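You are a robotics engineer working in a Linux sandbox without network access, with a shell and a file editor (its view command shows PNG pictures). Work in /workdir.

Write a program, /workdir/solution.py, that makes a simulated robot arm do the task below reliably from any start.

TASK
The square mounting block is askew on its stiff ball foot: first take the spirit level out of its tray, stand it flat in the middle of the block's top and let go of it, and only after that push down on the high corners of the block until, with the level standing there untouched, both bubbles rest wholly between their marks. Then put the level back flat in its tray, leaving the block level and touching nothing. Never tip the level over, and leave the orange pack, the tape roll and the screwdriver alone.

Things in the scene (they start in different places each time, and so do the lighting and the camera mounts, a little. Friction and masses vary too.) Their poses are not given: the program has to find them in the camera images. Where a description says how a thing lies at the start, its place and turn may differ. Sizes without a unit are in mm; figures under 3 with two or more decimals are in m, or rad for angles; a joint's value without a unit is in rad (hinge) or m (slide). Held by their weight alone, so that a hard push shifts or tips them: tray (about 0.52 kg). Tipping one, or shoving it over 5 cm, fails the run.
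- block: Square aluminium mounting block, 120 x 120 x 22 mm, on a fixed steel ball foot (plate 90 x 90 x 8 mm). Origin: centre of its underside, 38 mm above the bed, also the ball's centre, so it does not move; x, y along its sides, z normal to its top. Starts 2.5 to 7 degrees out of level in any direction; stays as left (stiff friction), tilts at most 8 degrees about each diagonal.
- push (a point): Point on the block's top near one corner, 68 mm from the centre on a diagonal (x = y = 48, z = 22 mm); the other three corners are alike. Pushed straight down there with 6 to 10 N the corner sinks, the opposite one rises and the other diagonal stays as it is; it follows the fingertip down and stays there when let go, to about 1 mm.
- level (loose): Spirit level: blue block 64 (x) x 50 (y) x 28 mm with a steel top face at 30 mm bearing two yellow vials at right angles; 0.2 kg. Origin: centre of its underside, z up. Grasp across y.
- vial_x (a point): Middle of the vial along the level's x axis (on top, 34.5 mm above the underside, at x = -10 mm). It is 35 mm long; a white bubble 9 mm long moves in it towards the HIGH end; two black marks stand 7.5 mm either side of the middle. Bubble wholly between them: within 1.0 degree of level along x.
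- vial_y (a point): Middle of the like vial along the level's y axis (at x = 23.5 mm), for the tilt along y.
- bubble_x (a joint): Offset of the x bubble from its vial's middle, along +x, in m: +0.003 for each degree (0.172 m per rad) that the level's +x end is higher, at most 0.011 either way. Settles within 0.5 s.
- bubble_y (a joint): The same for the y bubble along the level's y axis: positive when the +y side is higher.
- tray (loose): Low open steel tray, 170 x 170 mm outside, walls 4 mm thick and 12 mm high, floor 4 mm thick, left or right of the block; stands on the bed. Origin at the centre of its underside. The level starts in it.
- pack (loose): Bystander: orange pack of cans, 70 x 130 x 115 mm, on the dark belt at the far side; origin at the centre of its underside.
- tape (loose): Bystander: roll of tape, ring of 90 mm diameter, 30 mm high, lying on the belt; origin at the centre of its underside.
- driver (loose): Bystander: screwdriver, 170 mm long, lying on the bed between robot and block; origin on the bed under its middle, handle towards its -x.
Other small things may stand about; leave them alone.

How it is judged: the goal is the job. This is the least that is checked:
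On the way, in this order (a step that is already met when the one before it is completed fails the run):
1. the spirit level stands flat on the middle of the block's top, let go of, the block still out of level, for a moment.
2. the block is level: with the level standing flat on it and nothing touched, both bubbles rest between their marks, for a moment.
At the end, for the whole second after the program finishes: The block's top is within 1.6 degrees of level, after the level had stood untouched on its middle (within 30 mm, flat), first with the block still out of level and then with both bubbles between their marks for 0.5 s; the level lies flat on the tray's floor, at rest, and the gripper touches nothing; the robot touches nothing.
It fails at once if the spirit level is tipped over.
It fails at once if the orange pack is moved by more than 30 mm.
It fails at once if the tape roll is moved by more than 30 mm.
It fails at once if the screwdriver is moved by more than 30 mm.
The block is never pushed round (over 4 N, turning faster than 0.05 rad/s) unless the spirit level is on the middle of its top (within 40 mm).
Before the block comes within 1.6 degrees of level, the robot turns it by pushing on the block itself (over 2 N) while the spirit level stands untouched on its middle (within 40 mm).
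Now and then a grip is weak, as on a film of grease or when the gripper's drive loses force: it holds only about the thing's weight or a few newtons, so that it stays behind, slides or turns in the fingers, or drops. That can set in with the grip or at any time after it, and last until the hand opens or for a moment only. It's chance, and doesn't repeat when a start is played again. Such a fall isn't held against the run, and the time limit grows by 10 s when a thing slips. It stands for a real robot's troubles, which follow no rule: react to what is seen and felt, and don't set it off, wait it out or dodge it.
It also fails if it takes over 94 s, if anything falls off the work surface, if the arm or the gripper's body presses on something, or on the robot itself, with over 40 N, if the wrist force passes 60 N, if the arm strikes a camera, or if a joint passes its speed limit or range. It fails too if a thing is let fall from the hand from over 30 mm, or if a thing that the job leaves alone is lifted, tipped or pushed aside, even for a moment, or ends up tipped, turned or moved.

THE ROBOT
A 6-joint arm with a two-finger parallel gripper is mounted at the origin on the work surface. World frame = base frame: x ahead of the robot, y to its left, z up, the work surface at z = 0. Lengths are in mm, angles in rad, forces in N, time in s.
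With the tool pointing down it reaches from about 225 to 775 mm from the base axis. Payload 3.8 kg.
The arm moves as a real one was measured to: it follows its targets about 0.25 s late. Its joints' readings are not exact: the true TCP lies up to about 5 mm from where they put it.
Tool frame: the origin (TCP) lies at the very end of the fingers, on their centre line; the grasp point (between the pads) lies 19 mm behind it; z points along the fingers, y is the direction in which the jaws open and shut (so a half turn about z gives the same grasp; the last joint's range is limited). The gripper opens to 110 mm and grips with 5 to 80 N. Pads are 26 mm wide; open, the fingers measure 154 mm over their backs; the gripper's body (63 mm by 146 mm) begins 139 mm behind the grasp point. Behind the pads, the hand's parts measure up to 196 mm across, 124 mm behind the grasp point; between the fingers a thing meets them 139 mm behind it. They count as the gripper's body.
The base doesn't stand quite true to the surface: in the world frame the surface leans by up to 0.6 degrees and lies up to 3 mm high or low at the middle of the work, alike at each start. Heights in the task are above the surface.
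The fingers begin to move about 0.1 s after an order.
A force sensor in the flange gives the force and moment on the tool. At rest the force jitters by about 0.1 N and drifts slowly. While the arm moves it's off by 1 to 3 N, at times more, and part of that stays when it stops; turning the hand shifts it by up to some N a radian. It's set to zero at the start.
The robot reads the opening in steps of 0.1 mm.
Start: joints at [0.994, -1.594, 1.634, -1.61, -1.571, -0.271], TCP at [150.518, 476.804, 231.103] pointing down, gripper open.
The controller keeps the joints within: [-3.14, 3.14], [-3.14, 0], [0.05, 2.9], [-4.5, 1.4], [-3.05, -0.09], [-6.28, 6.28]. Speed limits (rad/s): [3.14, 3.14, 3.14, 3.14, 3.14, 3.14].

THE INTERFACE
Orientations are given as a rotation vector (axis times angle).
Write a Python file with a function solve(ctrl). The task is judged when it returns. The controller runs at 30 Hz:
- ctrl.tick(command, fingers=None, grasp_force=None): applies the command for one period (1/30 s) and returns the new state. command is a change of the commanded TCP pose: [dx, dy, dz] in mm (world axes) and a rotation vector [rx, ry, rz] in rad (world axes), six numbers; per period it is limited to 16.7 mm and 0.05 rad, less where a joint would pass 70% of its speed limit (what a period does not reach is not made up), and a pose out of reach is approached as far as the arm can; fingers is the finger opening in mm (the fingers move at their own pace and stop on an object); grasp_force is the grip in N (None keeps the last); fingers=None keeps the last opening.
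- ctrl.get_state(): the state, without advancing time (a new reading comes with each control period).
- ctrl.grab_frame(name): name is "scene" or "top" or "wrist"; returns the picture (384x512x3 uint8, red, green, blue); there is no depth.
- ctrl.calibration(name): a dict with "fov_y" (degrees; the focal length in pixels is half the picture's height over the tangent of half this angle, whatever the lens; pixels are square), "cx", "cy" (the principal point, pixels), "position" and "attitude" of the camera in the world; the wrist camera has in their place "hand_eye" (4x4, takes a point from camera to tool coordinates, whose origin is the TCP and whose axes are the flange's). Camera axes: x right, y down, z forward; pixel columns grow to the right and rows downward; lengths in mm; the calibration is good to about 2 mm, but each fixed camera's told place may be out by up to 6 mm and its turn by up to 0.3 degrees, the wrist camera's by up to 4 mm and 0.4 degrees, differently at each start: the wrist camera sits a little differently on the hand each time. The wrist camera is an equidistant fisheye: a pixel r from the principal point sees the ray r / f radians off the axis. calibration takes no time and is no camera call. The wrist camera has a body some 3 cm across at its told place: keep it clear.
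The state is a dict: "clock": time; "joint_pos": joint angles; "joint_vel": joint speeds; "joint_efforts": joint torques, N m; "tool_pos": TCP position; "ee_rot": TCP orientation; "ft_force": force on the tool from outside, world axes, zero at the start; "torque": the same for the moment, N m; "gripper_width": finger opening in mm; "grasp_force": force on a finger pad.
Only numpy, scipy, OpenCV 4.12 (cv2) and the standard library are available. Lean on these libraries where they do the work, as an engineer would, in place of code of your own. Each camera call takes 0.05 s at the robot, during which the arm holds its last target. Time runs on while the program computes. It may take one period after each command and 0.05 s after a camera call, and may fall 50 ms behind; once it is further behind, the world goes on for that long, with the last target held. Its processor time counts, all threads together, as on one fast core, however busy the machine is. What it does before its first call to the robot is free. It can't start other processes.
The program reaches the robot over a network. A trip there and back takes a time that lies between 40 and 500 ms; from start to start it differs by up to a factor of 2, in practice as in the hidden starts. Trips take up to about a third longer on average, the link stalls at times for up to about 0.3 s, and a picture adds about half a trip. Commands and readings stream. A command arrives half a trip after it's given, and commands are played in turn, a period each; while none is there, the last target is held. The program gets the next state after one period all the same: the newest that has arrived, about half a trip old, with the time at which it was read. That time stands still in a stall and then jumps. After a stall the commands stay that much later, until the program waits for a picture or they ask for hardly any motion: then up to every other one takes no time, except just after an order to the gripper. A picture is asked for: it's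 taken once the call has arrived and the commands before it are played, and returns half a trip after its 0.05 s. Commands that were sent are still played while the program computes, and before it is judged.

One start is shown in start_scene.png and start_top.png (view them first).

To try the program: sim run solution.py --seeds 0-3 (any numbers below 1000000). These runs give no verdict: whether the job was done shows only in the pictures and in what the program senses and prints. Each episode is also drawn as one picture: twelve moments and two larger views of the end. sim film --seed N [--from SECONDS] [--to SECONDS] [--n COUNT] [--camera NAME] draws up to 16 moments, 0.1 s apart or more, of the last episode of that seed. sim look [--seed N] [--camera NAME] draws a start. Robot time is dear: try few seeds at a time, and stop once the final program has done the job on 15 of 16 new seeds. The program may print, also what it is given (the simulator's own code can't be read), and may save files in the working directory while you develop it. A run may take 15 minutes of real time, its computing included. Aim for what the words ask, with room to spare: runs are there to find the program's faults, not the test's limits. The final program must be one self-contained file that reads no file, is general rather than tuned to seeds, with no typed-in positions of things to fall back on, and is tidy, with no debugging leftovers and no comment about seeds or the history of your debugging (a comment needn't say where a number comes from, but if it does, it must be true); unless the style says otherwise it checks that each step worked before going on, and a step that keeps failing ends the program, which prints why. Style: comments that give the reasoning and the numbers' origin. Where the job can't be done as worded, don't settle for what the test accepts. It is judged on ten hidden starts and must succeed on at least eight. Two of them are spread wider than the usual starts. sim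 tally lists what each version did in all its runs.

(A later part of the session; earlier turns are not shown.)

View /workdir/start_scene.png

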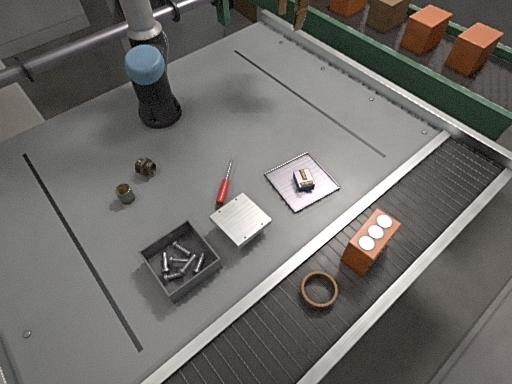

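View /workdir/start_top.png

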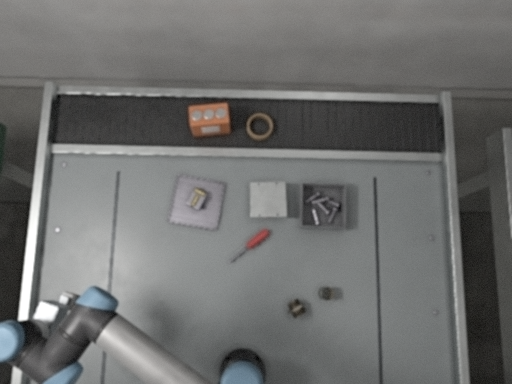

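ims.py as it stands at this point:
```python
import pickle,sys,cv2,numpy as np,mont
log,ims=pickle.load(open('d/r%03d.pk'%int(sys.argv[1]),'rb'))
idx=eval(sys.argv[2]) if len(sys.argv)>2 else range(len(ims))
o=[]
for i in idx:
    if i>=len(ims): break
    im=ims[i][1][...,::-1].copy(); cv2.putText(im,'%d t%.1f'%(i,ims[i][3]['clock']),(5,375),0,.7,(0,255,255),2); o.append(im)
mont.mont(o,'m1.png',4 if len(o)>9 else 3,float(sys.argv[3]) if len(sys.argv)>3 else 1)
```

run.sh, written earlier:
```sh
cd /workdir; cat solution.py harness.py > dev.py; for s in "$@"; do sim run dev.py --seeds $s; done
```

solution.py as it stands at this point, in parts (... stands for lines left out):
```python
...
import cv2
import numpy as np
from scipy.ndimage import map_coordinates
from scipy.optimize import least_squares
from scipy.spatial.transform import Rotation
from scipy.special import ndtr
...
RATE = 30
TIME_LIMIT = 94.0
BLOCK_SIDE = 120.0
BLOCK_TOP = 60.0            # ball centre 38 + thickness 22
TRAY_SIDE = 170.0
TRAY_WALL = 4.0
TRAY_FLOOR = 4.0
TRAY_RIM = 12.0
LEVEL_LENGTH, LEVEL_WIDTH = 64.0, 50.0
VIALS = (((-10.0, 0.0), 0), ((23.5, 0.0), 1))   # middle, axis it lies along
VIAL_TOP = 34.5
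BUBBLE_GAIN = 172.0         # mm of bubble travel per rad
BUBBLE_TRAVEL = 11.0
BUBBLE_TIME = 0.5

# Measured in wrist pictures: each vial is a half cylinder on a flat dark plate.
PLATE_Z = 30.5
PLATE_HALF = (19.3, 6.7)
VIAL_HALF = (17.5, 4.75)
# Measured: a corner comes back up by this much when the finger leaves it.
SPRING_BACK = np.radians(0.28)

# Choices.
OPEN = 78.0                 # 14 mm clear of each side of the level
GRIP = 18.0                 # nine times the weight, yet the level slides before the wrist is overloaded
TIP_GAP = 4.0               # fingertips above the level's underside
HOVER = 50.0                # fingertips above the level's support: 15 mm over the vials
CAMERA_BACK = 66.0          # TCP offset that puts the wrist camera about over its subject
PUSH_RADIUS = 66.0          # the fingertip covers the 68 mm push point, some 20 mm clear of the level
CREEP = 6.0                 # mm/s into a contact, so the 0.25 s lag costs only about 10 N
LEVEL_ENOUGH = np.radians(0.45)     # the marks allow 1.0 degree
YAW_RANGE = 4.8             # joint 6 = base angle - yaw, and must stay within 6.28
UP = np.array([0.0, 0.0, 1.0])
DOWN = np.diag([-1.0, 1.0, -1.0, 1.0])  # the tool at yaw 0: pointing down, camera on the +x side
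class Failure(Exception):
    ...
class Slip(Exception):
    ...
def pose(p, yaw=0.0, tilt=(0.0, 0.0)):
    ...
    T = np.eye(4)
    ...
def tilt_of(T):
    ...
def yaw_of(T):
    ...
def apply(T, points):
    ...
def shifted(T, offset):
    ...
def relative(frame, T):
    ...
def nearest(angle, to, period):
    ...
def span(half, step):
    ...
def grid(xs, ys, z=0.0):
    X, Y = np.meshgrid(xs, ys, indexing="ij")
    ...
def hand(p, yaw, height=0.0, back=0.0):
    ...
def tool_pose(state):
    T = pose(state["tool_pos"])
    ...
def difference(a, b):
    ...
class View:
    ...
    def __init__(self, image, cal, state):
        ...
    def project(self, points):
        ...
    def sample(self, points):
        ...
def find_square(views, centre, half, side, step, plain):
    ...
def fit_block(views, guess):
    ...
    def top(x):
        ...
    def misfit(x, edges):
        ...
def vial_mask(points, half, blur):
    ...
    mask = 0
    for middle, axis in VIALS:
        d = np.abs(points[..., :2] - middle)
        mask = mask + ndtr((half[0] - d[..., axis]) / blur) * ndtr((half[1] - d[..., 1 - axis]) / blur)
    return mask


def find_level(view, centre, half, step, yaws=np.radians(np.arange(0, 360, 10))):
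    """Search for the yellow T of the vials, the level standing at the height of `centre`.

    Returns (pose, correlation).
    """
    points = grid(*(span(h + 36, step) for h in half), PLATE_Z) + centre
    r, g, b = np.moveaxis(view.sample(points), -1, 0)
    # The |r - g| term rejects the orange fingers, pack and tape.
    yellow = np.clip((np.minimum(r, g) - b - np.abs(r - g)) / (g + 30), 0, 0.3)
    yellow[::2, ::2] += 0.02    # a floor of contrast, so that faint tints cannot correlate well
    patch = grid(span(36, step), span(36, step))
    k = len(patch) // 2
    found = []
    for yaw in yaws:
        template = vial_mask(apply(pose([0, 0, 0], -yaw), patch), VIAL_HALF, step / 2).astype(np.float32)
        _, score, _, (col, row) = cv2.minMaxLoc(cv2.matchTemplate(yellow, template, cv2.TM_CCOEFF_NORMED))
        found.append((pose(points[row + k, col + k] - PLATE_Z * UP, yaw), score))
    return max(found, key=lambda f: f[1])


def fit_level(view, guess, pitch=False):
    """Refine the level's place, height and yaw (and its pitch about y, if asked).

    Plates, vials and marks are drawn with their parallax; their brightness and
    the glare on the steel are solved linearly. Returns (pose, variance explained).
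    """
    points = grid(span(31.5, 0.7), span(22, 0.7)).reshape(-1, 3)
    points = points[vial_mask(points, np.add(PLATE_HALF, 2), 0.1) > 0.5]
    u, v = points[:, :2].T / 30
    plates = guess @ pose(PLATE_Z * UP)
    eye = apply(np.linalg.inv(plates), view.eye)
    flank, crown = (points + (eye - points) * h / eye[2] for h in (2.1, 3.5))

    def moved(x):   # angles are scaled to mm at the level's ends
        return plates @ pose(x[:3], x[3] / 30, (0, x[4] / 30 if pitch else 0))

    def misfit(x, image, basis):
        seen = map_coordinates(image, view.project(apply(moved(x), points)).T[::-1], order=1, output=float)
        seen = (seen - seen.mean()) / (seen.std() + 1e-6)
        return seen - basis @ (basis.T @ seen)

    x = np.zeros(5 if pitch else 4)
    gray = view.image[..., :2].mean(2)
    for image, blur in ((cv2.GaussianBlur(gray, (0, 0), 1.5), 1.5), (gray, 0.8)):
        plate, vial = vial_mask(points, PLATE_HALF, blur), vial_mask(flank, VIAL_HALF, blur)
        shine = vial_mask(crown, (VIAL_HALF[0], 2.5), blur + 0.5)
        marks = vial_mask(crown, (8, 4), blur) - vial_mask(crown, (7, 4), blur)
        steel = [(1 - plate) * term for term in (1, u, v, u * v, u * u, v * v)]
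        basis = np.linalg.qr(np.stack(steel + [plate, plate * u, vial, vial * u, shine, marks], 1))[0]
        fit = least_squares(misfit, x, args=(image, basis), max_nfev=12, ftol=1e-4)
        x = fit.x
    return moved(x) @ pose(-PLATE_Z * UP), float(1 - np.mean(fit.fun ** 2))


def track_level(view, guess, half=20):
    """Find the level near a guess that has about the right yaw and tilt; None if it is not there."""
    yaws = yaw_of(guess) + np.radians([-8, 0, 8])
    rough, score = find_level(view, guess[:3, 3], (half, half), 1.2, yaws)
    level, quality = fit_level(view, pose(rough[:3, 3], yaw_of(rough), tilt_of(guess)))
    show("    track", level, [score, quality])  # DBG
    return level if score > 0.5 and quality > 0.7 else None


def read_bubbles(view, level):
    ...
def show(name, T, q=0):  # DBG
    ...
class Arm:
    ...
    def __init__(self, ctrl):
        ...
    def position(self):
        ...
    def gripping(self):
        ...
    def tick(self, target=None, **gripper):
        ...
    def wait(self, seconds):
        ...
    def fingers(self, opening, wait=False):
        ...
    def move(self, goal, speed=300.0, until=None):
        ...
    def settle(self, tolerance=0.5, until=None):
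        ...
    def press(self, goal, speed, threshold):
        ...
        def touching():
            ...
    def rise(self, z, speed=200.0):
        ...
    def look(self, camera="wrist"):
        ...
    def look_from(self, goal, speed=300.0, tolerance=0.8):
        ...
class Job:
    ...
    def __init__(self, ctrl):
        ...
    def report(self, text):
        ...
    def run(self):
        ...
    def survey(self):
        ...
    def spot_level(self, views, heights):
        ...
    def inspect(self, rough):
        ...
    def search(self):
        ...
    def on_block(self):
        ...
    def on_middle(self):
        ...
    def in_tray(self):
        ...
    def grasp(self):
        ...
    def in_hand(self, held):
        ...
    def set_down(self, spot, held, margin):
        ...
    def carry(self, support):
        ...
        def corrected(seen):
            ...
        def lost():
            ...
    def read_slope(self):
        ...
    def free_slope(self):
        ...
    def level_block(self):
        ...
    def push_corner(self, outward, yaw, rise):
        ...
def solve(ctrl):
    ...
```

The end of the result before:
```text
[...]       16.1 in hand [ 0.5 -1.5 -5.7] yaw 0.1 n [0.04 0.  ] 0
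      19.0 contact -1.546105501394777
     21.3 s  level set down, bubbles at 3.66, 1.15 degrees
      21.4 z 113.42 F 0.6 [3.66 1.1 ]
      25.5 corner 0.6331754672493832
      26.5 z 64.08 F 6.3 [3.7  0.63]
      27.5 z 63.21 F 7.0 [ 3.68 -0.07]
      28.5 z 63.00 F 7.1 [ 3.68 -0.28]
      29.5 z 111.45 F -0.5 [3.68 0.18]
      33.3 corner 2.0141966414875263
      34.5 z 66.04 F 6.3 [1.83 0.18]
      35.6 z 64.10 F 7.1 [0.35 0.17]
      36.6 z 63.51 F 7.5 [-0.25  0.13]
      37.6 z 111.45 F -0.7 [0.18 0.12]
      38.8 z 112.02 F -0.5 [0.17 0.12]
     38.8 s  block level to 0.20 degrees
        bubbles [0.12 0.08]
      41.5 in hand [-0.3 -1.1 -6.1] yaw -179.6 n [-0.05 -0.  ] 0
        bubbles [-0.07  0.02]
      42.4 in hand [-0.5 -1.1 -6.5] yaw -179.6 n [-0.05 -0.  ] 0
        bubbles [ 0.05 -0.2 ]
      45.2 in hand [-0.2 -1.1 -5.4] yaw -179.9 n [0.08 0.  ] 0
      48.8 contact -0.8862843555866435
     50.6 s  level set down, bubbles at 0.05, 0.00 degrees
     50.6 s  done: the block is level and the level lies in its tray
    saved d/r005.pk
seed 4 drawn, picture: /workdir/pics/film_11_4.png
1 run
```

```bash
cd /workdir; sed -i 's/SPRING_BACK = np.radians(0.28)/SPRING_BACK = np.radians(0.42)/' solution.py; bash run.sh 5 6 7 8 9 10 > o1.txt; grep -v -e track -e '  bubbles' -e ' z .* F ' -e 'picture' -e '1 run' -e printed o1.txt; grep track o1.txt | awk '{print $(NF-1),$NF}' | sort | head -3
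```

```text
seed 5: ran (49.61 s, 0.86 s of it while the program computed)
  peaks (forces smoothed over 0.04 s; joint_speed as a share of its limit): {'wrist_N': 9.87, 'joint_speed': 0.49}
    block0 [545.5 101.5  60. ] yaw 15.0 n [0. 0.] 0.88
    level0 [476. 354.   4.] yaw 40.0 n [0. 0.] 0.8
    block [548.8 103.9  58.7] yaw 13.3 n [-2.42 -3.21] 0.99
    tray [484.1 352.2  12. ] yaw 15.0 n [0. 0.] 0.98
    floor 6.762532111537896
      11.3 in hand [ 0.9 -2.1 -2.8] yaw 0.4 n [-0.03 -0.  ] 0
      12.6 in hand [ 0.9 -2.1 -2.8] yaw 0.4 n [-0.01 -0.  ] 0
      15.2 in hand [ 0.7 -2.2 -4.5] yaw 0.4 n [-0.11 -0.  ] 0
      18.0 contact -1.5624044786384061
     20.3 s  level set down, bubbles at 2.78, 1.05 degrees
      24.4 corner 0.9798822543118959
      31.1 corner 2.008034902267192
     36.4 s  block level to 0.02 degrees
        bubble quality 0.8287370884853401
      39.0 in hand [ 0.4 -2.6 -2.4] yaw 179.8 n [ 0.08 -0.  ] 0
        bubble quality 0.8481922412778103
      39.9 in hand [ 0.4 -2.6 -2.4] yaw 179.8 n [-0.04  0.  ] 0
        bubble quality 0.8339439961022579
      42.4 in hand [-0.2 -2.7 -4. ] yaw 179.7 n [-0.19  0.  ] 0
      46.4 contact -3.240989519615564
     48.2 s  level set down, bubbles at 0.10, -0.02 degrees
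     48.2 s  done: the block is level and the level lies in its tray
    saved d/r006.pk
seed 6: ran (51.88 s, 0.92 s of it while the program computed)
  peaks (forces smoothed over 0.04 s; joint_speed as a share of its limit): {'wrist_N': 11.25, 'joint_speed': 0.44}
    block0 [566.5  94.5  60. ] yaw 45.0 n [0. 0.] 0.89
    level0 [ 476. -180.    4.] yaw -110.0 n [0. 0.] 0.77
    block [567.   96.3  64. ] yaw 45.2 n [-2.27 -5.59] 1.0
    tray [ 497.5 -165.2   12. ] yaw 80.0 n [0. 0.] 0.97
    floor 6.150674242774271
      12.3 in hand [ 2.1 -2.7  1.4] yaw 0.3 n [-0.07 -0.  ] 0
      13.7 in hand [ 2.1 -2.7  1.4] yaw 0.4 n [0.04 0.  ] 0
      16.5 in hand [ 2.3 -2.6  1.9] yaw 0.3 n [0.05 0.  ] 0
      18.9 contact 1.8428395385350314
     21.2 s  level set down, bubbles at -3.61, 1.18 degrees
      24.1 corner -1.3711871234197526
      32.5 corner 0.0016244311659665556
     37.8 s  block level to 0.04 degrees
      41.5 in hand [-3.3 -2.1 -1.4] yaw 179.5 n [ 0.02 -0.  ] 0
      42.3 in hand [-3.3 -2.2 -1.5] yaw 179.6 n [-0.03  0.  ] 0
      45.2 in hand [-3.1 -2.1 -1.6] yaw 179.5 n [-0.27  0.  ] 0
      48.6 contact 0.25500467113494896
     50.5 s  level set down, bubbles at 0.08, -0.02 degrees
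     50.5 s  done: the block is level and the level lies in its tray
    saved d/r007.pk
seed 7: ran (56.44 s, 0.96 s of it while the program computed)
  peaks (forces smoothed over 0.04 s; joint_speed as a share of its limit): {'wrist_N': 10.73, 'joint_speed': 0.44}
    block0 [496.5   7.   60. ] yaw 80.0 n [0. 0.] 0.84
    level0 [ 446. -342.    4.] yaw -80.0 n [0. 0.] 0.73
    block [494.5  10.6  59.7] yaw 81.8 n [-6.03  0.52] 1.0
    tray [ 444.9 -342.    12. ] yaw 0.0 n [0. 0.] 1.0
    floor 5.965990992504309
      12.1 in hand [ 2.1 -0.3 -0.1] yaw 0.2 n [-0.03 -0.  ] 0
      13.4 in hand [ 1.7 -0.2 -1.4] yaw 0.2 n [0.13 0.  ] 0
      16.6 in hand [ 1.7 -0.4 -1.6] yaw 0.4 n [0.28 0.  ] 0
      19.4 contact -0.9786742695348281
    search [492.6  13.4  60. ] yaw -50.0 n [0. 0.] 0.85
     24.3 s  level set down, bubbles at 3.40, 3.21 degrees
      29.0 corner 0.41033782476512837
      37.2 corner 0.8251606280487422
     42.6 s  block level to 0.15 degrees
      45.6 in hand [ 0.6 -0.2 -0.7] yaw -179.7 n [-0.05 -0.  ] 0
      46.5 in hand [ 0.6 -0.2 -0.8] yaw -179.7 n [-0.06 -0.  ] 0
      49.5 in hand [ 1.2 -0.4  0.2] yaw -180.0 n [-0.22 -0.  ] 0
      53.1 contact -0.9503298237639486
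     55.0 s  level set down, bubbles at 0.07, 0.00 degrees
     55.0 s  done: the block is level and the level lies in its tray
    saved d/r008.pk
seed 8: ran (56.88 s, 0.91 s of it while the program computed)
  peaks (forces smoothed over 0.04 s; joint_speed as a share of its limit): {'wrist_N': 10.83, 'joint_speed': 0.48}
    block0 [531.5  98.   60. ] yaw 10.0 n [0. 0.] 0.77
    level0 [ 521. -246.    4.] yaw -80.0 n [0. 0.] 0.85
    block [525.5 105.1  61.2] yaw 14.1 n [0.92 4.48] 1.0
    tray [ 506.9 -250.5   12. ] yaw 0.0 n [0. 0.] 1.0
    floor 6.602856275177079
      11.8 in hand [ 1.6 -0.5 -0.7] yaw -0.2 n [-0.06  0.  ] 0
      13.1 in hand [ 1.5 -0.5 -0.8] yaw -0.1 n [ 0.08 -0.  ] 0
      16.2 in hand [ 2.6 -0.3  0.4] yaw -0.1 n [-0.64  0.  ] 0
      18.6 contact 1.440621386984418
    search [526.8 109.1  60. ] yaw -120.0 n [0. 0.] 0.88
     25.5 s  level set down, bubbles at 3.65, 0.97 degrees
      28.7 corner -1.4618970082416176
      37.3 corner -0.8432874980479084
     42.5 s  block level to 0.10 degrees
      46.2 in hand [-0.9 -0.3 -1.9] yaw -0.1 n [ 0.13 -0.  ] 0
      47.1 in hand [-0.9 -0.3 -1.9] yaw -0.1 n [ 0.19 -0.  ] 0
      50.2 in hand [-1.1 -0.4 -2.1] yaw -0.1 n [ 0.33 -0.  ] 0
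      53.6 contact 0.4861197458874864
     55.5 s  level set down, bubbles at 0.03, 0.02 degrees
     55.5 s  done: the block is level and the level lies in its tray
    saved d/r009.pk
seed 9: ran (50.22 s, 0.88 s of it while the program computed)
  peaks (forces smoothed over 0.04 s; joint_speed as a share of its limit): {'wrist_N': 10.18, 'joint_speed': 0.48}
    block0 [ 528.  -122.5   60. ] yaw 10.0 n [0. 0.] 0.78
    level0 [ 476. -420.    4.] yaw -70.0 n [0. 0.] 0.81
    block [ 526.3 -127.2   61.7] yaw 10.0 n [5.49 1.08] 1.0
    tray [ 470.5 -429.8   12. ] yaw 0.0 n [0. 0.] 0.98
    floor 6.286616820335652
      11.8 in hand [ 0.5 -3.2 -1.5] yaw 0.2 n [-0.08 -0.  ] 0
      13.2 in hand [ 0.2 -3.3 -2.3] yaw 0.3 n [0.04 0.  ] 0
      16.0 in hand [ 0.4 -3.1 -1.6] yaw -0.3 n [ 0.3 -0. ] 0
      18.6 contact 0.03151066502050526
     20.9 s  level set down, bubbles at -3.60, -3.61 degrees
      23.5 corner -0.7381849069148814
      30.8 corner -0.09900556986565068
     36.1 s  block level to 0.04 degrees
      39.8 in hand [-3.1 -3.1 -1.7] yaw -0.4 n [ 0.04 -0.  ] 0
      40.6 in hand [-3.1 -3.1 -1.7] yaw -0.3 n [ 0.01 -0.  ] 0
      43.4 in hand [-3.2 -3.  -1.8] yaw -0.4 n [ 0.14 -0.  ] 0
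      47.0 contact -0.7932417634171349
     48.8 s  level set down, bubbles at 0.00, 0.05 degrees
     48.8 s  done: the block is level and the level lies in its tray
    saved d/r010.pk
seed 10: ran (51.95 s, 0.79 s of it while the program computed)
  peaks (forces smoothed over 0.04 s; joint_speed as a share of its limit): {'wrist_N': 9.04, 'joint_speed': 0.46}
    block0 [ 521.  -115.5   60. ] yaw 55.0 n [0. 0.] 0.88
    level0 [ 500. -390.    4.] yaw -70.0 n [0. 0.] 0.82
    block [ 518.5 -114.8   57. ] yaw 54.8 n [-4.52 -5.13] 0.91
    tray [ 507.6 -391.8   12. ] yaw 15.0 n [0. 0.] 0.94
    floor 6.449052977505022
      12.1 in hand [ 0.9  1.  -4. ] yaw -0.2 n [-0.03  0.  ] 0
      13.5 in hand [ 0.8  1.1 -4.3] yaw -0.2 n [ 0.11 -0.  ] 0
      16.2 in hand [ 1.1  1.  -3.9] yaw 0.1 n [-0.35 -0.  ] 0
      18.8 contact 0.30562436412175487
     21.2 s  level set down, bubbles at -3.25, 3.68 degrees
      24.1 corner -1.843388896831887
      32.6 corner -1.5492807777983337
     38.1 s  block level to 0.05 degrees
      41.8 in hand [-4.  1. -4.] yaw 0.3 n [0.07 0.  ] 0
      42.6 in hand [-4.   1.  -4.3] yaw 0.3 n [0.04 0.  ] 0
      45.4 in hand [-3.8  1.1 -3.2] yaw -0.1 n [ 0.22 -0.  ] 0
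      48.7 contact 0.8542265092437207
     50.5 s  level set down, bubbles at 0.07, -0.07 degrees
     50.5 s  done: the block is level and the level lies in its tray
    saved d/r011.pk
0.9 ]
0.9 ]
0.9 ]
```

```bash
cd /workdir; grep -B4 -A6 search o1.txt; python3 -c "
import pickle,mont
o=[]
for r in (8,9):
  log,ims=pickle.load(open('d/r%03d.pk'%r,'rb'))
  o+=[ims[i][1][50:240,170:360,::-1] for i in (8,10,11)]
mont.mont(o,'m1.png',3,3)"
```

View /workdir/m1.png

```text
        bubbles [-0.3  -0.02]
      16.6 in hand [ 1.7 -0.4 -1.6] yaw 0.4 n [0.28 0.  ] 0
      19.4 contact -0.9786742695348281
        track [490.8   7.   32.2] yaw -50.2 n [-6.03  0.52] [0.87 0.48]
    search [492.6  13.4  60. ] yaw -50.0 n [0. 0.] 0.85
        track [491.8  12.4  65.6] yaw -54.1 n [0. 0.] [0.85 0.93]
     24.3 s  level set down, bubbles at 3.40, 3.21 degrees
        track [491.8  12.3  65.1] yaw -54.0 n [0. 0.] [0.88 0.93]
      24.9 z 111.50 F -0.0 [3.38 3.2 ]
      29.0 corner 0.41033782476512837
        track [498.2  12.   66.6] yaw -53.1 n [-6.03  0.52] [0.88 0.93]
--
        bubbles [0.65 0.3 ]
      16.2 in hand [ 2.6 -0.3  0.4] yaw -0.1 n [-0.64  0.  ] 0
      18.6 contact 1.440621386984418
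        track [528.3 112.3  33.8] yaw -121.4 n [0.92 4.48] [0.87 0.66]
    search [526.8 109.1  60. ] yaw -120.0 n [0. 0.] 0.88
        track [525.1 105.2  68.7] yaw -120.8 n [0. 0.] [0.86 0.9 ]
     25.5 s  level set down, bubbles at 3.65, 0.97 degrees
        track [525.1 104.9  68.2] yaw -121.1 n [0. 0.] [0.89 0.9 ]
      26.0 z 114.48 F 0.3 [3.65 1.03]
      28.7 corner -1.4618970082416176
        track [523.6 100.7  64.8] yaw -121.1 n [0.92 4.48] [0.9  0.93]
```

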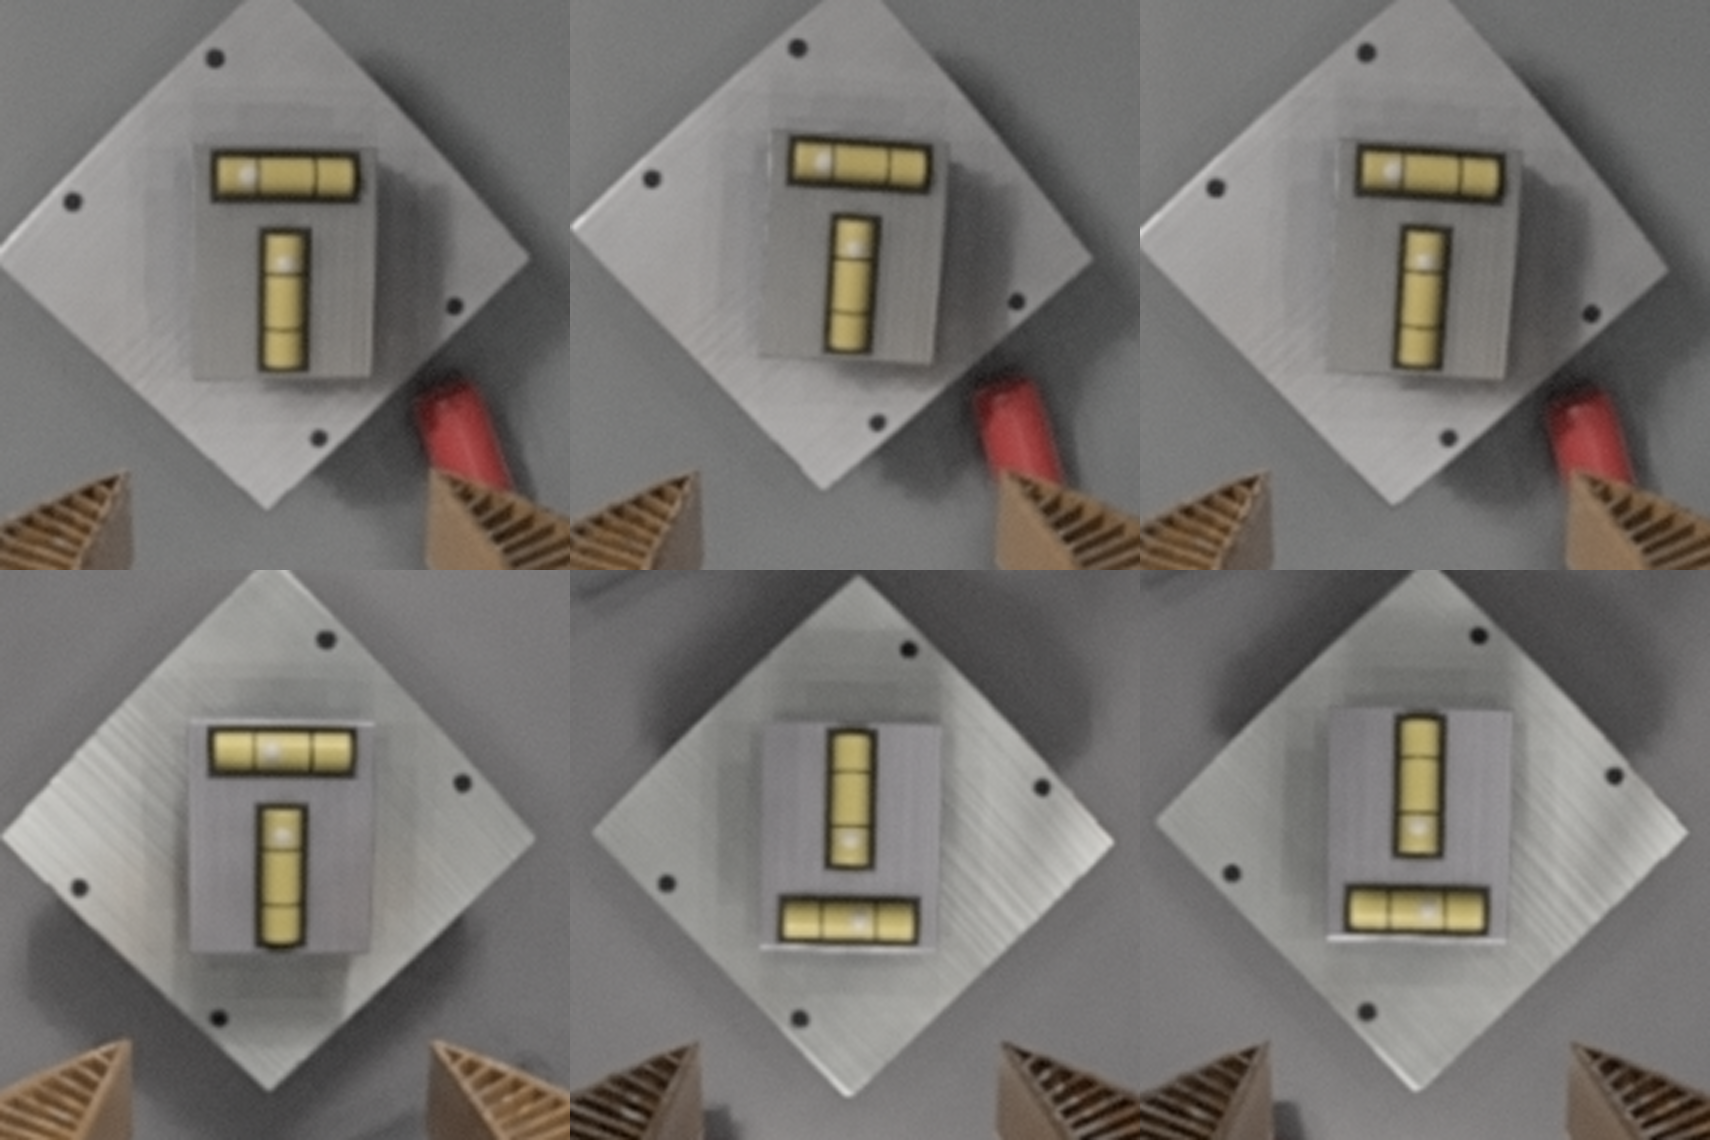

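```bash
cd /workdir; python3 - <<'E'
s=open('solution.py').read()
def rep(a,b):
    global s
    assert s.count(a)==1,a
    s=s.replace(a,b)
rep('''def find_level(view,''','''def yellowness(rgb):
    """Zero on grey metal; the |r - g| term rejects the orange fingers, pack and tape."""
    r, g, b = np.moveaxis(rgb, -1, 0)
    return np.clip((np.minimum(r, g) - b - np.abs(r - g)) / (g + 30), 0, 0.3)


def find_level(view,''')
rep('''    r, g, b = np.moveaxis(view.sample(points), -1, 0)
    # The |r - g| term rejects the orange fingers, pack and tape.
    yellow = np.clip((np.minimum(r, g) - b - np.abs(r - g)) / (g + 30), 0, 0.3)
''','''    yellow = yellowness(view.sample(points))
''')
a=s.index("    x = np.zeros(5 if pitch else 4)"); b=s.index("    return moved(x) @ pose(-PLATE_Z")
s=s[:a]+'''    plate, vial = vial_mask(points, PLATE_HALF, 0.8), vial_mask(flank, VIAL_HALF, 0.8)
    shine = vial_mask(crown, (VIAL_HALF[0], 2.5), 1.3)
    marks = vial_mask(crown, (8, 4), 0.8) - vial_mask(crown, (7, 4), 0.8)
    steel = [(1 - plate) * term for term in (1, u, v, u * v, u * u, v * v)]
    # Colour pulls the fit in from afar; brightness, which is sharper, finishes it.
    stages = ((cv2.GaussianBlur(yellowness(view.image), (0, 0), 1.2), [np.ones_like(u), vial_mask(flank, VIAL_HALF, 1.6)]),
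              (view.image[..., :2].mean(2), steel + [plate, plate * u, vial, vial * u, shine, marks]))
    x = np.zeros(5 if pitch else 4)
    for image, layers in stages:
        basis = np.linalg.qr(np.stack(layers, 1))[0]
        fit = least_squares(misfit, x, args=(image, basis), max_nfev=12, ftol=1e-4)
        x = fit.x
'''+s[b:]
rep('''    level, quality = fit_level(view, pose(rough[:3, 3], yaw_of(rough), tilt_of(guess)))
''','''    plates = pose(rough[:3, 3] + PLATE_Z * UP, yaw_of(rough), tilt_of(guess))
    level, quality = fit_level(view, plates @ pose(-PLATE_Z * UP))
''')
open('solution.py','w').write(s)
E
cat > t2.py <<'E'
import pickle,time,glob
import solution as S
from solution import *
S.show=lambda *a:None
rng=np.random.default_rng(0); bad=0;n=0;sp=[];Q=[]
for f in sorted(glob.glob('d/r0*.pk'))[1:]:
    log,ims=pickle.load(open(f,'rb'))
    for k,i in enumerate(ims[4:],4):
        v=View(*i[1:]); tp=v.tool[:3,3]; w=i[3]['gripper_width']
        z=tp[2]-4 if 44<w<55 else (63 if abs(tp[1])<200 and k>4 else 7)
        c=v.eye.copy() if not 44<w<55 else tp.copy(); c[2]=z
        l,q=find_level(v,c,(80,80),2.); l=track_level(v,l)
        if l is None: print('none',f,k,q); continue
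        Q.append(fit_level(v,l)[1]); b0=read_bubbles(v,l)
        for t in range(2):
            g=pose(l[:3,3]+rng.uniform(-1,1,3)*[8,8,20],yaw_of(l)+rng.uniform(-.15,.15),rng.uniform(-.05,.05,2))
            m=track_level(v,g); n+=1
            b=None if m is None else read_bubbles(v,m)
            if b is None: bad+=1; print('bad',f,k,g[:3,3]-l[:3,3])
            else: sp.append(np.r_[abs(m[2,3]-l[2,3]),np.degrees(abs(b-b0)).max()])
print(n,bad,np.percentile(sp,[50,95,100],axis=0),np.percentile(Q,[0,5,50]))
E
OMP_NUM_THREADS=1 python3 t2.py | grep -v quality
```

```text
414 0 [[0.33474098 0.0333115 ]
 [2.15280247 0.07245251]
 [3.65107902 0.1665575 ]] [0.82412689 0.85472812 0.90702554]
```

```bash
cd /workdir; cat > inject.py <<'E'

_tick0=_Rec.tick
def _tick(s,cmd,**k):
    d=s.__dict__; d.setdefault('n',0); d.setdefault('k',None)
    if k.get('fingers')==30: s.n+=1; s.k=0
    elif 'fingers' in k: s.k=None
    if s.k is not None:
        s.k+=1
        for n,t,dur in _INJ:
            if s.n==n and s.k==t: k=dict(k,fingers=54); print('INJECT at',s.c.get_state()['clock'],s.c.get_state()['tool_pos'])
            if s.n==n and s.k==t+dur: k=dict(k,fingers=30)
    return _tick0(s,cmd,**k)
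_Rec.tick=_tick
E
cat > runi.sh <<'E'
cd /workdir; (cat solution.py harness.py inject.py; echo "_INJ=$2") > devi.py; sim run devi.py --seeds $1 | grep -v -e track -e '  bubbles' -e ' z .* F ' -e '1 run' -e printed
E
bash runi.sh 11 "[(1,16,15)]"; bash runi.sh 12 "[(1,75,8)]"
```

```text
seed 11: ran (62.18 s, 0.98 s of it while the program computed)
  peaks (forces smoothed over 0.04 s; joint_speed as a share of its limit): {'wrist_N': 12.3, 'joint_speed': 0.57}
    block0 [493.  -87.5  60. ] yaw 10.0 n [0. 0.] 0.77
    level0 [464. 201.   4.] yaw -60.0 n [0. 0.] 0.72
    block [494.4 -83.9  57.7] yaw 10.4 n [-0.68  5.95] 1.0
    tray [472.7 213.   12. ] yaw 5.0 n [0. 0.] 0.99
    floor 6.427043056831942
      12.3 in hand [ 2.6 -3.  -2.5] yaw 0.4 n [-0.15 -0.  ] 0
    INJECT at 12.4 [464.80150907 208.99979717  10.36124099]
     13.1 s  slip: the level stayed behind or dropped on lifting
    search [460.2 206.6   4. ] yaw -60.0 n [0. 0.] 0.89
    floor 6.440941428071771
      21.4 in hand [ 2.8 -3.  -2.6] yaw 0.4 n [-0.14 -0.  ] 0
      22.8 in hand [ 2.5 -3.  -3.2] yaw 0.2 n [0.14 0.  ] 0
      25.6 in hand [ 2.3 -3.1 -2.9] yaw 0.7 n [0.69 0.01] 0
      28.4 contact -0.3323700449788731
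     30.7 s  level set down, bubbles at 3.15, -3.65 degrees
      35.2 corner -1.0891438398465283
      43.4 corner 0.5788945264733711
     48.9 s  block level to 0.02 degrees
      51.5 in hand [ 0.5 -2.2 -4.4] yaw -179.9 n [-0.02 -0.  ] 0
      52.4 in hand [ 0.4 -2.2 -4.6] yaw -179.7 n [0.04 0.  ] 0
      55.2 in hand [ 0.1 -2.3 -5.1] yaw -179.9 n [0.32 0.  ] 0
      58.9 contact -1.0699958889627084
     60.8 s  level set down, bubbles at 0.05, 0.07 degrees
     60.8 s  done: the block is level and the level lies in its tray
    saved d/r012.pk
seed 11 drawn, picture: /workdir/pics/film_18_11.png
seed 12: ran (62.4 s, 1.12 s of it while the program computed)
  peaks (forces smoothed over 0.04 s; joint_speed as a share of its limit): {'wrist_N': 10.24, 'joint_speed': 0.49}
    block0 [594.5 -70.   60. ] yaw 65.0 n [0. 0.] 0.85
    level0 [ 557. -411.    4.] yaw 0.0 n [0. 0.] 0.8
    block [590.8 -70.   64.1] yaw 65.0 n [-4.2  -3.81] 0.99
    tray [ 549.8 -406.1   12. ] yaw 10.0 n [0. 0.] 0.96
    floor 6.9376632018762905
      11.7 in hand [ 0.8 -1.   1.3] yaw -0.3 n [-0.03  0.  ] 0
      13.1 in hand [ 0.9 -1.   1.5] yaw -0.2 n [ 0.02 -0.  ] 0
    INJECT at 13.9833 [ 569.61784747 -313.11252419   93.27447181]
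     14.4 s  slip: the level dropped on the way
    search [ 578.8 -258.1   60. ] yaw 10.0 n [0. 0.] 0.87
    floor 2.9621650550923015
      23.5 in hand [ 0.8 -1.1  1.5] yaw -0.1 n [-0.03  0.  ] 0
      24.9 in hand [ 0.9 -1.1  1.8] yaw -0.0 n [ 0.02 -0.  ] 0
      27.3 in hand [ 1.2 -1.1  2.3] yaw 0.1 n [-0.06 -0.  ] 0
      29.8 contact 1.0043910010148096
     32.0 s  level set down, bubbles at 3.40, 2.48 degrees
      36.5 corner -1.0829861663814988
      43.9 corner -1.6891727520269662
     49.3 s  block level to 0.07 degrees
      52.0 in hand [ 0.9 -0.5  0.4] yaw -179.9 n [-0.02 -0.  ] 0
      52.8 in hand [ 1.  -0.5  0.4] yaw -179.9 n [-0.03 -0.  ] 0
      55.7 in hand [ 0.9 -0.5  0.1] yaw 179.9 n [ 0.01 -0.  ] 0
      59.2 contact 0.17816641692718083
     61.0 s  level set down, bubbles at 0.05, 0.03 degrees
     61.0 s  done: the block is level and the level lies in its tray
    saved d/r013.pk
seed 12 drawn, picture: /workdir/pics/film_19_12.png
```

```bash
cd /workdir; bash runi.sh 13 "[(1,95,8)]"; bash runi.sh 14 "[(2,48,8)]"; bash runi.sh 15 "[(1,30,2),(2,100,8)]"; python3 ims.py 13 "range(4,13)"
```

View /workdir/m1.png

```text
seed 13: ran (49.43 s, 0.89 s of it while the program computed)
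  peaks (forces smoothed over 0.04 s; joint_speed as a share of its limit): {'wrist_N': 10.71, 'joint_speed': 0.43}
    block0 [489.5  94.5  60. ] yaw 5.0 n [0. 0.] 0.74
    level0 [452. 339.   4.] yaw -20.0 n [0. 0.] 0.86
    block [485.3  92.   61.4] yaw 4.4 n [-7.89  0.29] 1.0
    tray [440.3 333.   12. ] yaw 15.0 n [0. 0.] 0.97
    floor 6.510214875524022
      11.3 in hand [ 1.4 -3.4  0.9] yaw 0.3 n [-0.11 -0.  ] 0
      12.7 in hand [ 1.  -3.4  0.2] yaw 0.4 n [0.02 0.  ] 0
    INJECT at 14.2333 [483.65183847 104.33279002  96.07466266]
     15.2 s  slip: the level dropped on the way
    search [477.8  92.   60. ] yaw -50.0 n [0. 0.] 0.86
      22.6 corner -2.1169384131563813
      31.1 corner -1.7636272831664135
     36.5 s  block level to 0.20 degrees
      39.2 in hand [-1.  -3.5 -3.2] yaw 179.1 n [-0.  0.] 0
      40.1 in hand [-0.9 -3.5 -3.1] yaw 179.1 n [-0.04  0.  ] 0
      42.6 in hand [-1.2 -3.5 -3.5] yaw 179.4 n [ 0.21 -0.  ] 0
      46.2 contact -0.4042707606804141
     48.0 s  level set down, bubbles at 0.10, 0.08 degrees
     48.0 s  done: the block is level and the level lies in its tray
    saved d/r014.pk
seed 13 drawn, picture: /workdir/pics/film_20_13.png
seed 14: ran (43.0 s, 1.14 s of it while the program computed)
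  peaks (forces smoothed over 0.04 s; joint_speed as a share of its limit): {'wrist_N': 10.93, 'joint_speed': 0.47}
    block0 [552.5  52.5  60. ] yaw 40.0 n [0. 0.] 0.77
    level0 [ 518. -240.    4.] yaw 10.0 n [0. 0.] 0.84
    block [553.   48.9  60.6] yaw 39.7 n [0.43 1.61] 0.94
    tray [ 525.8 -250.3   12. ] yaw 0.0 n [0. 0.] 0.9
    floor 6.220498359723662
      11.8 in hand [ 0.6 -2.2 -1. ] yaw 0.1 n [-0.03 -0.  ] 0
      13.1 in hand [ 0.6 -2.3 -0.9] yaw 0.1 n [0.08 0.  ] 0
      15.9 in hand [ 0.7 -2.3 -0.9] yaw 0.2 n [0.02 0.  ] 0
      18.2 contact 1.0988735025221317
     20.5 s  level set down, bubbles at -0.37, -3.55 degrees
      24.8 corner 0.027545323527522036
     30.3 s  block level to 0.40 degrees
      34.0 in hand [-3.4 -2.4 -1.3] yaw -0.0 n [ 0.05 -0.  ] 0
      34.8 in hand [-3.5 -2.4 -1.4] yaw -0.0 n [ 0.22 -0.  ] 0
    INJECT at 35.3667 [553.90044259  21.00929624  85.72890345]
     35.9 s  slip: the level dropped on the way
    search [ 541.6 -118.4    4. ] yaw 0.0 n [0. 0.] 0.31
    level0 [ 545. -114.    4.] yaw 0.0 n [0. 0.] 0.62
     41.6 s  stopped: the level cannot be made out from above
    saved d/r015.pk
seed 14 drawn, picture: /workdir/pics/film_21_14.png
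seed 15: ran (57.31 s, 0.97 s of it while the program computed)
  peaks (forces smoothed over 0.04 s; joint_speed as a share of its limit): {'wrist_N': 9.19, 'joint_speed': 0.4}
    block0 [496.5 -24.5  60. ] yaw 20.0 n [0. 0.] 0.81
    level0 [ 503. -327.    4.] yaw -150.0 n [0. 0.] 0.78
    block [495.5 -21.8  61.9] yaw 16.6 n [-5.64 -2.18] 0.99
    tray [ 491.1 -337.    12. ] yaw 15.0 n [0. 0.] 0.98
    floor 6.114892893198623
      11.6 in hand [ 1.1  2.2 -1.3] yaw 179.7 n [ 0.08 -0.  ] 0
    INJECT at 12.2083 [ 503.1788762  -325.05432571   36.28016546]
     12.5 s  slip: the level stayed behind or dropped on lifting
    search [ 493.4 -305.3    4. ] yaw -160.0 n [0. 0.] 0.91
    floor 9.497442976451921
      20.1 in hand [ 0.6  2.2 -5.3] yaw 179.7 n [ 0.1 -0. ] 0
      21.5 in hand [ 0.3  2.1 -5.9] yaw 179.6 n [ 0.16 -0.  ] 0
    INJECT at 23.2583 [495.74280732 -31.50126119  92.96441391]
     24.2 s  slip: the level dropped on the way
    search [488.  -21.8  60. ] yaw -120.0 n [0. 0.] 0.89
      31.4 corner 0.7038232873327921
      39.8 corner -1.0826249196894766
     44.1 s  block level to 0.13 degrees
      46.8 in hand [1.8 2.4 0.9] yaw -0.1 n [ 0.05 -0.  ] 0
      47.6 in hand [1.6 2.3 0.6] yaw -0.0 n [0.22 0.  ] 0
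      50.5 in hand [1.6 2.3 0.9] yaw 0.2 n [0.28 0.  ] 0
      54.1 contact -0.4069012876077789
     55.9 s  level set down, bubbles at 0.10, 0.02 degrees
     55.9 s  done: the block is level and the level lies in its tray
    saved d/r016.pk
seed 15 drawn, picture: /workdir/pics/film_22_15.png
```

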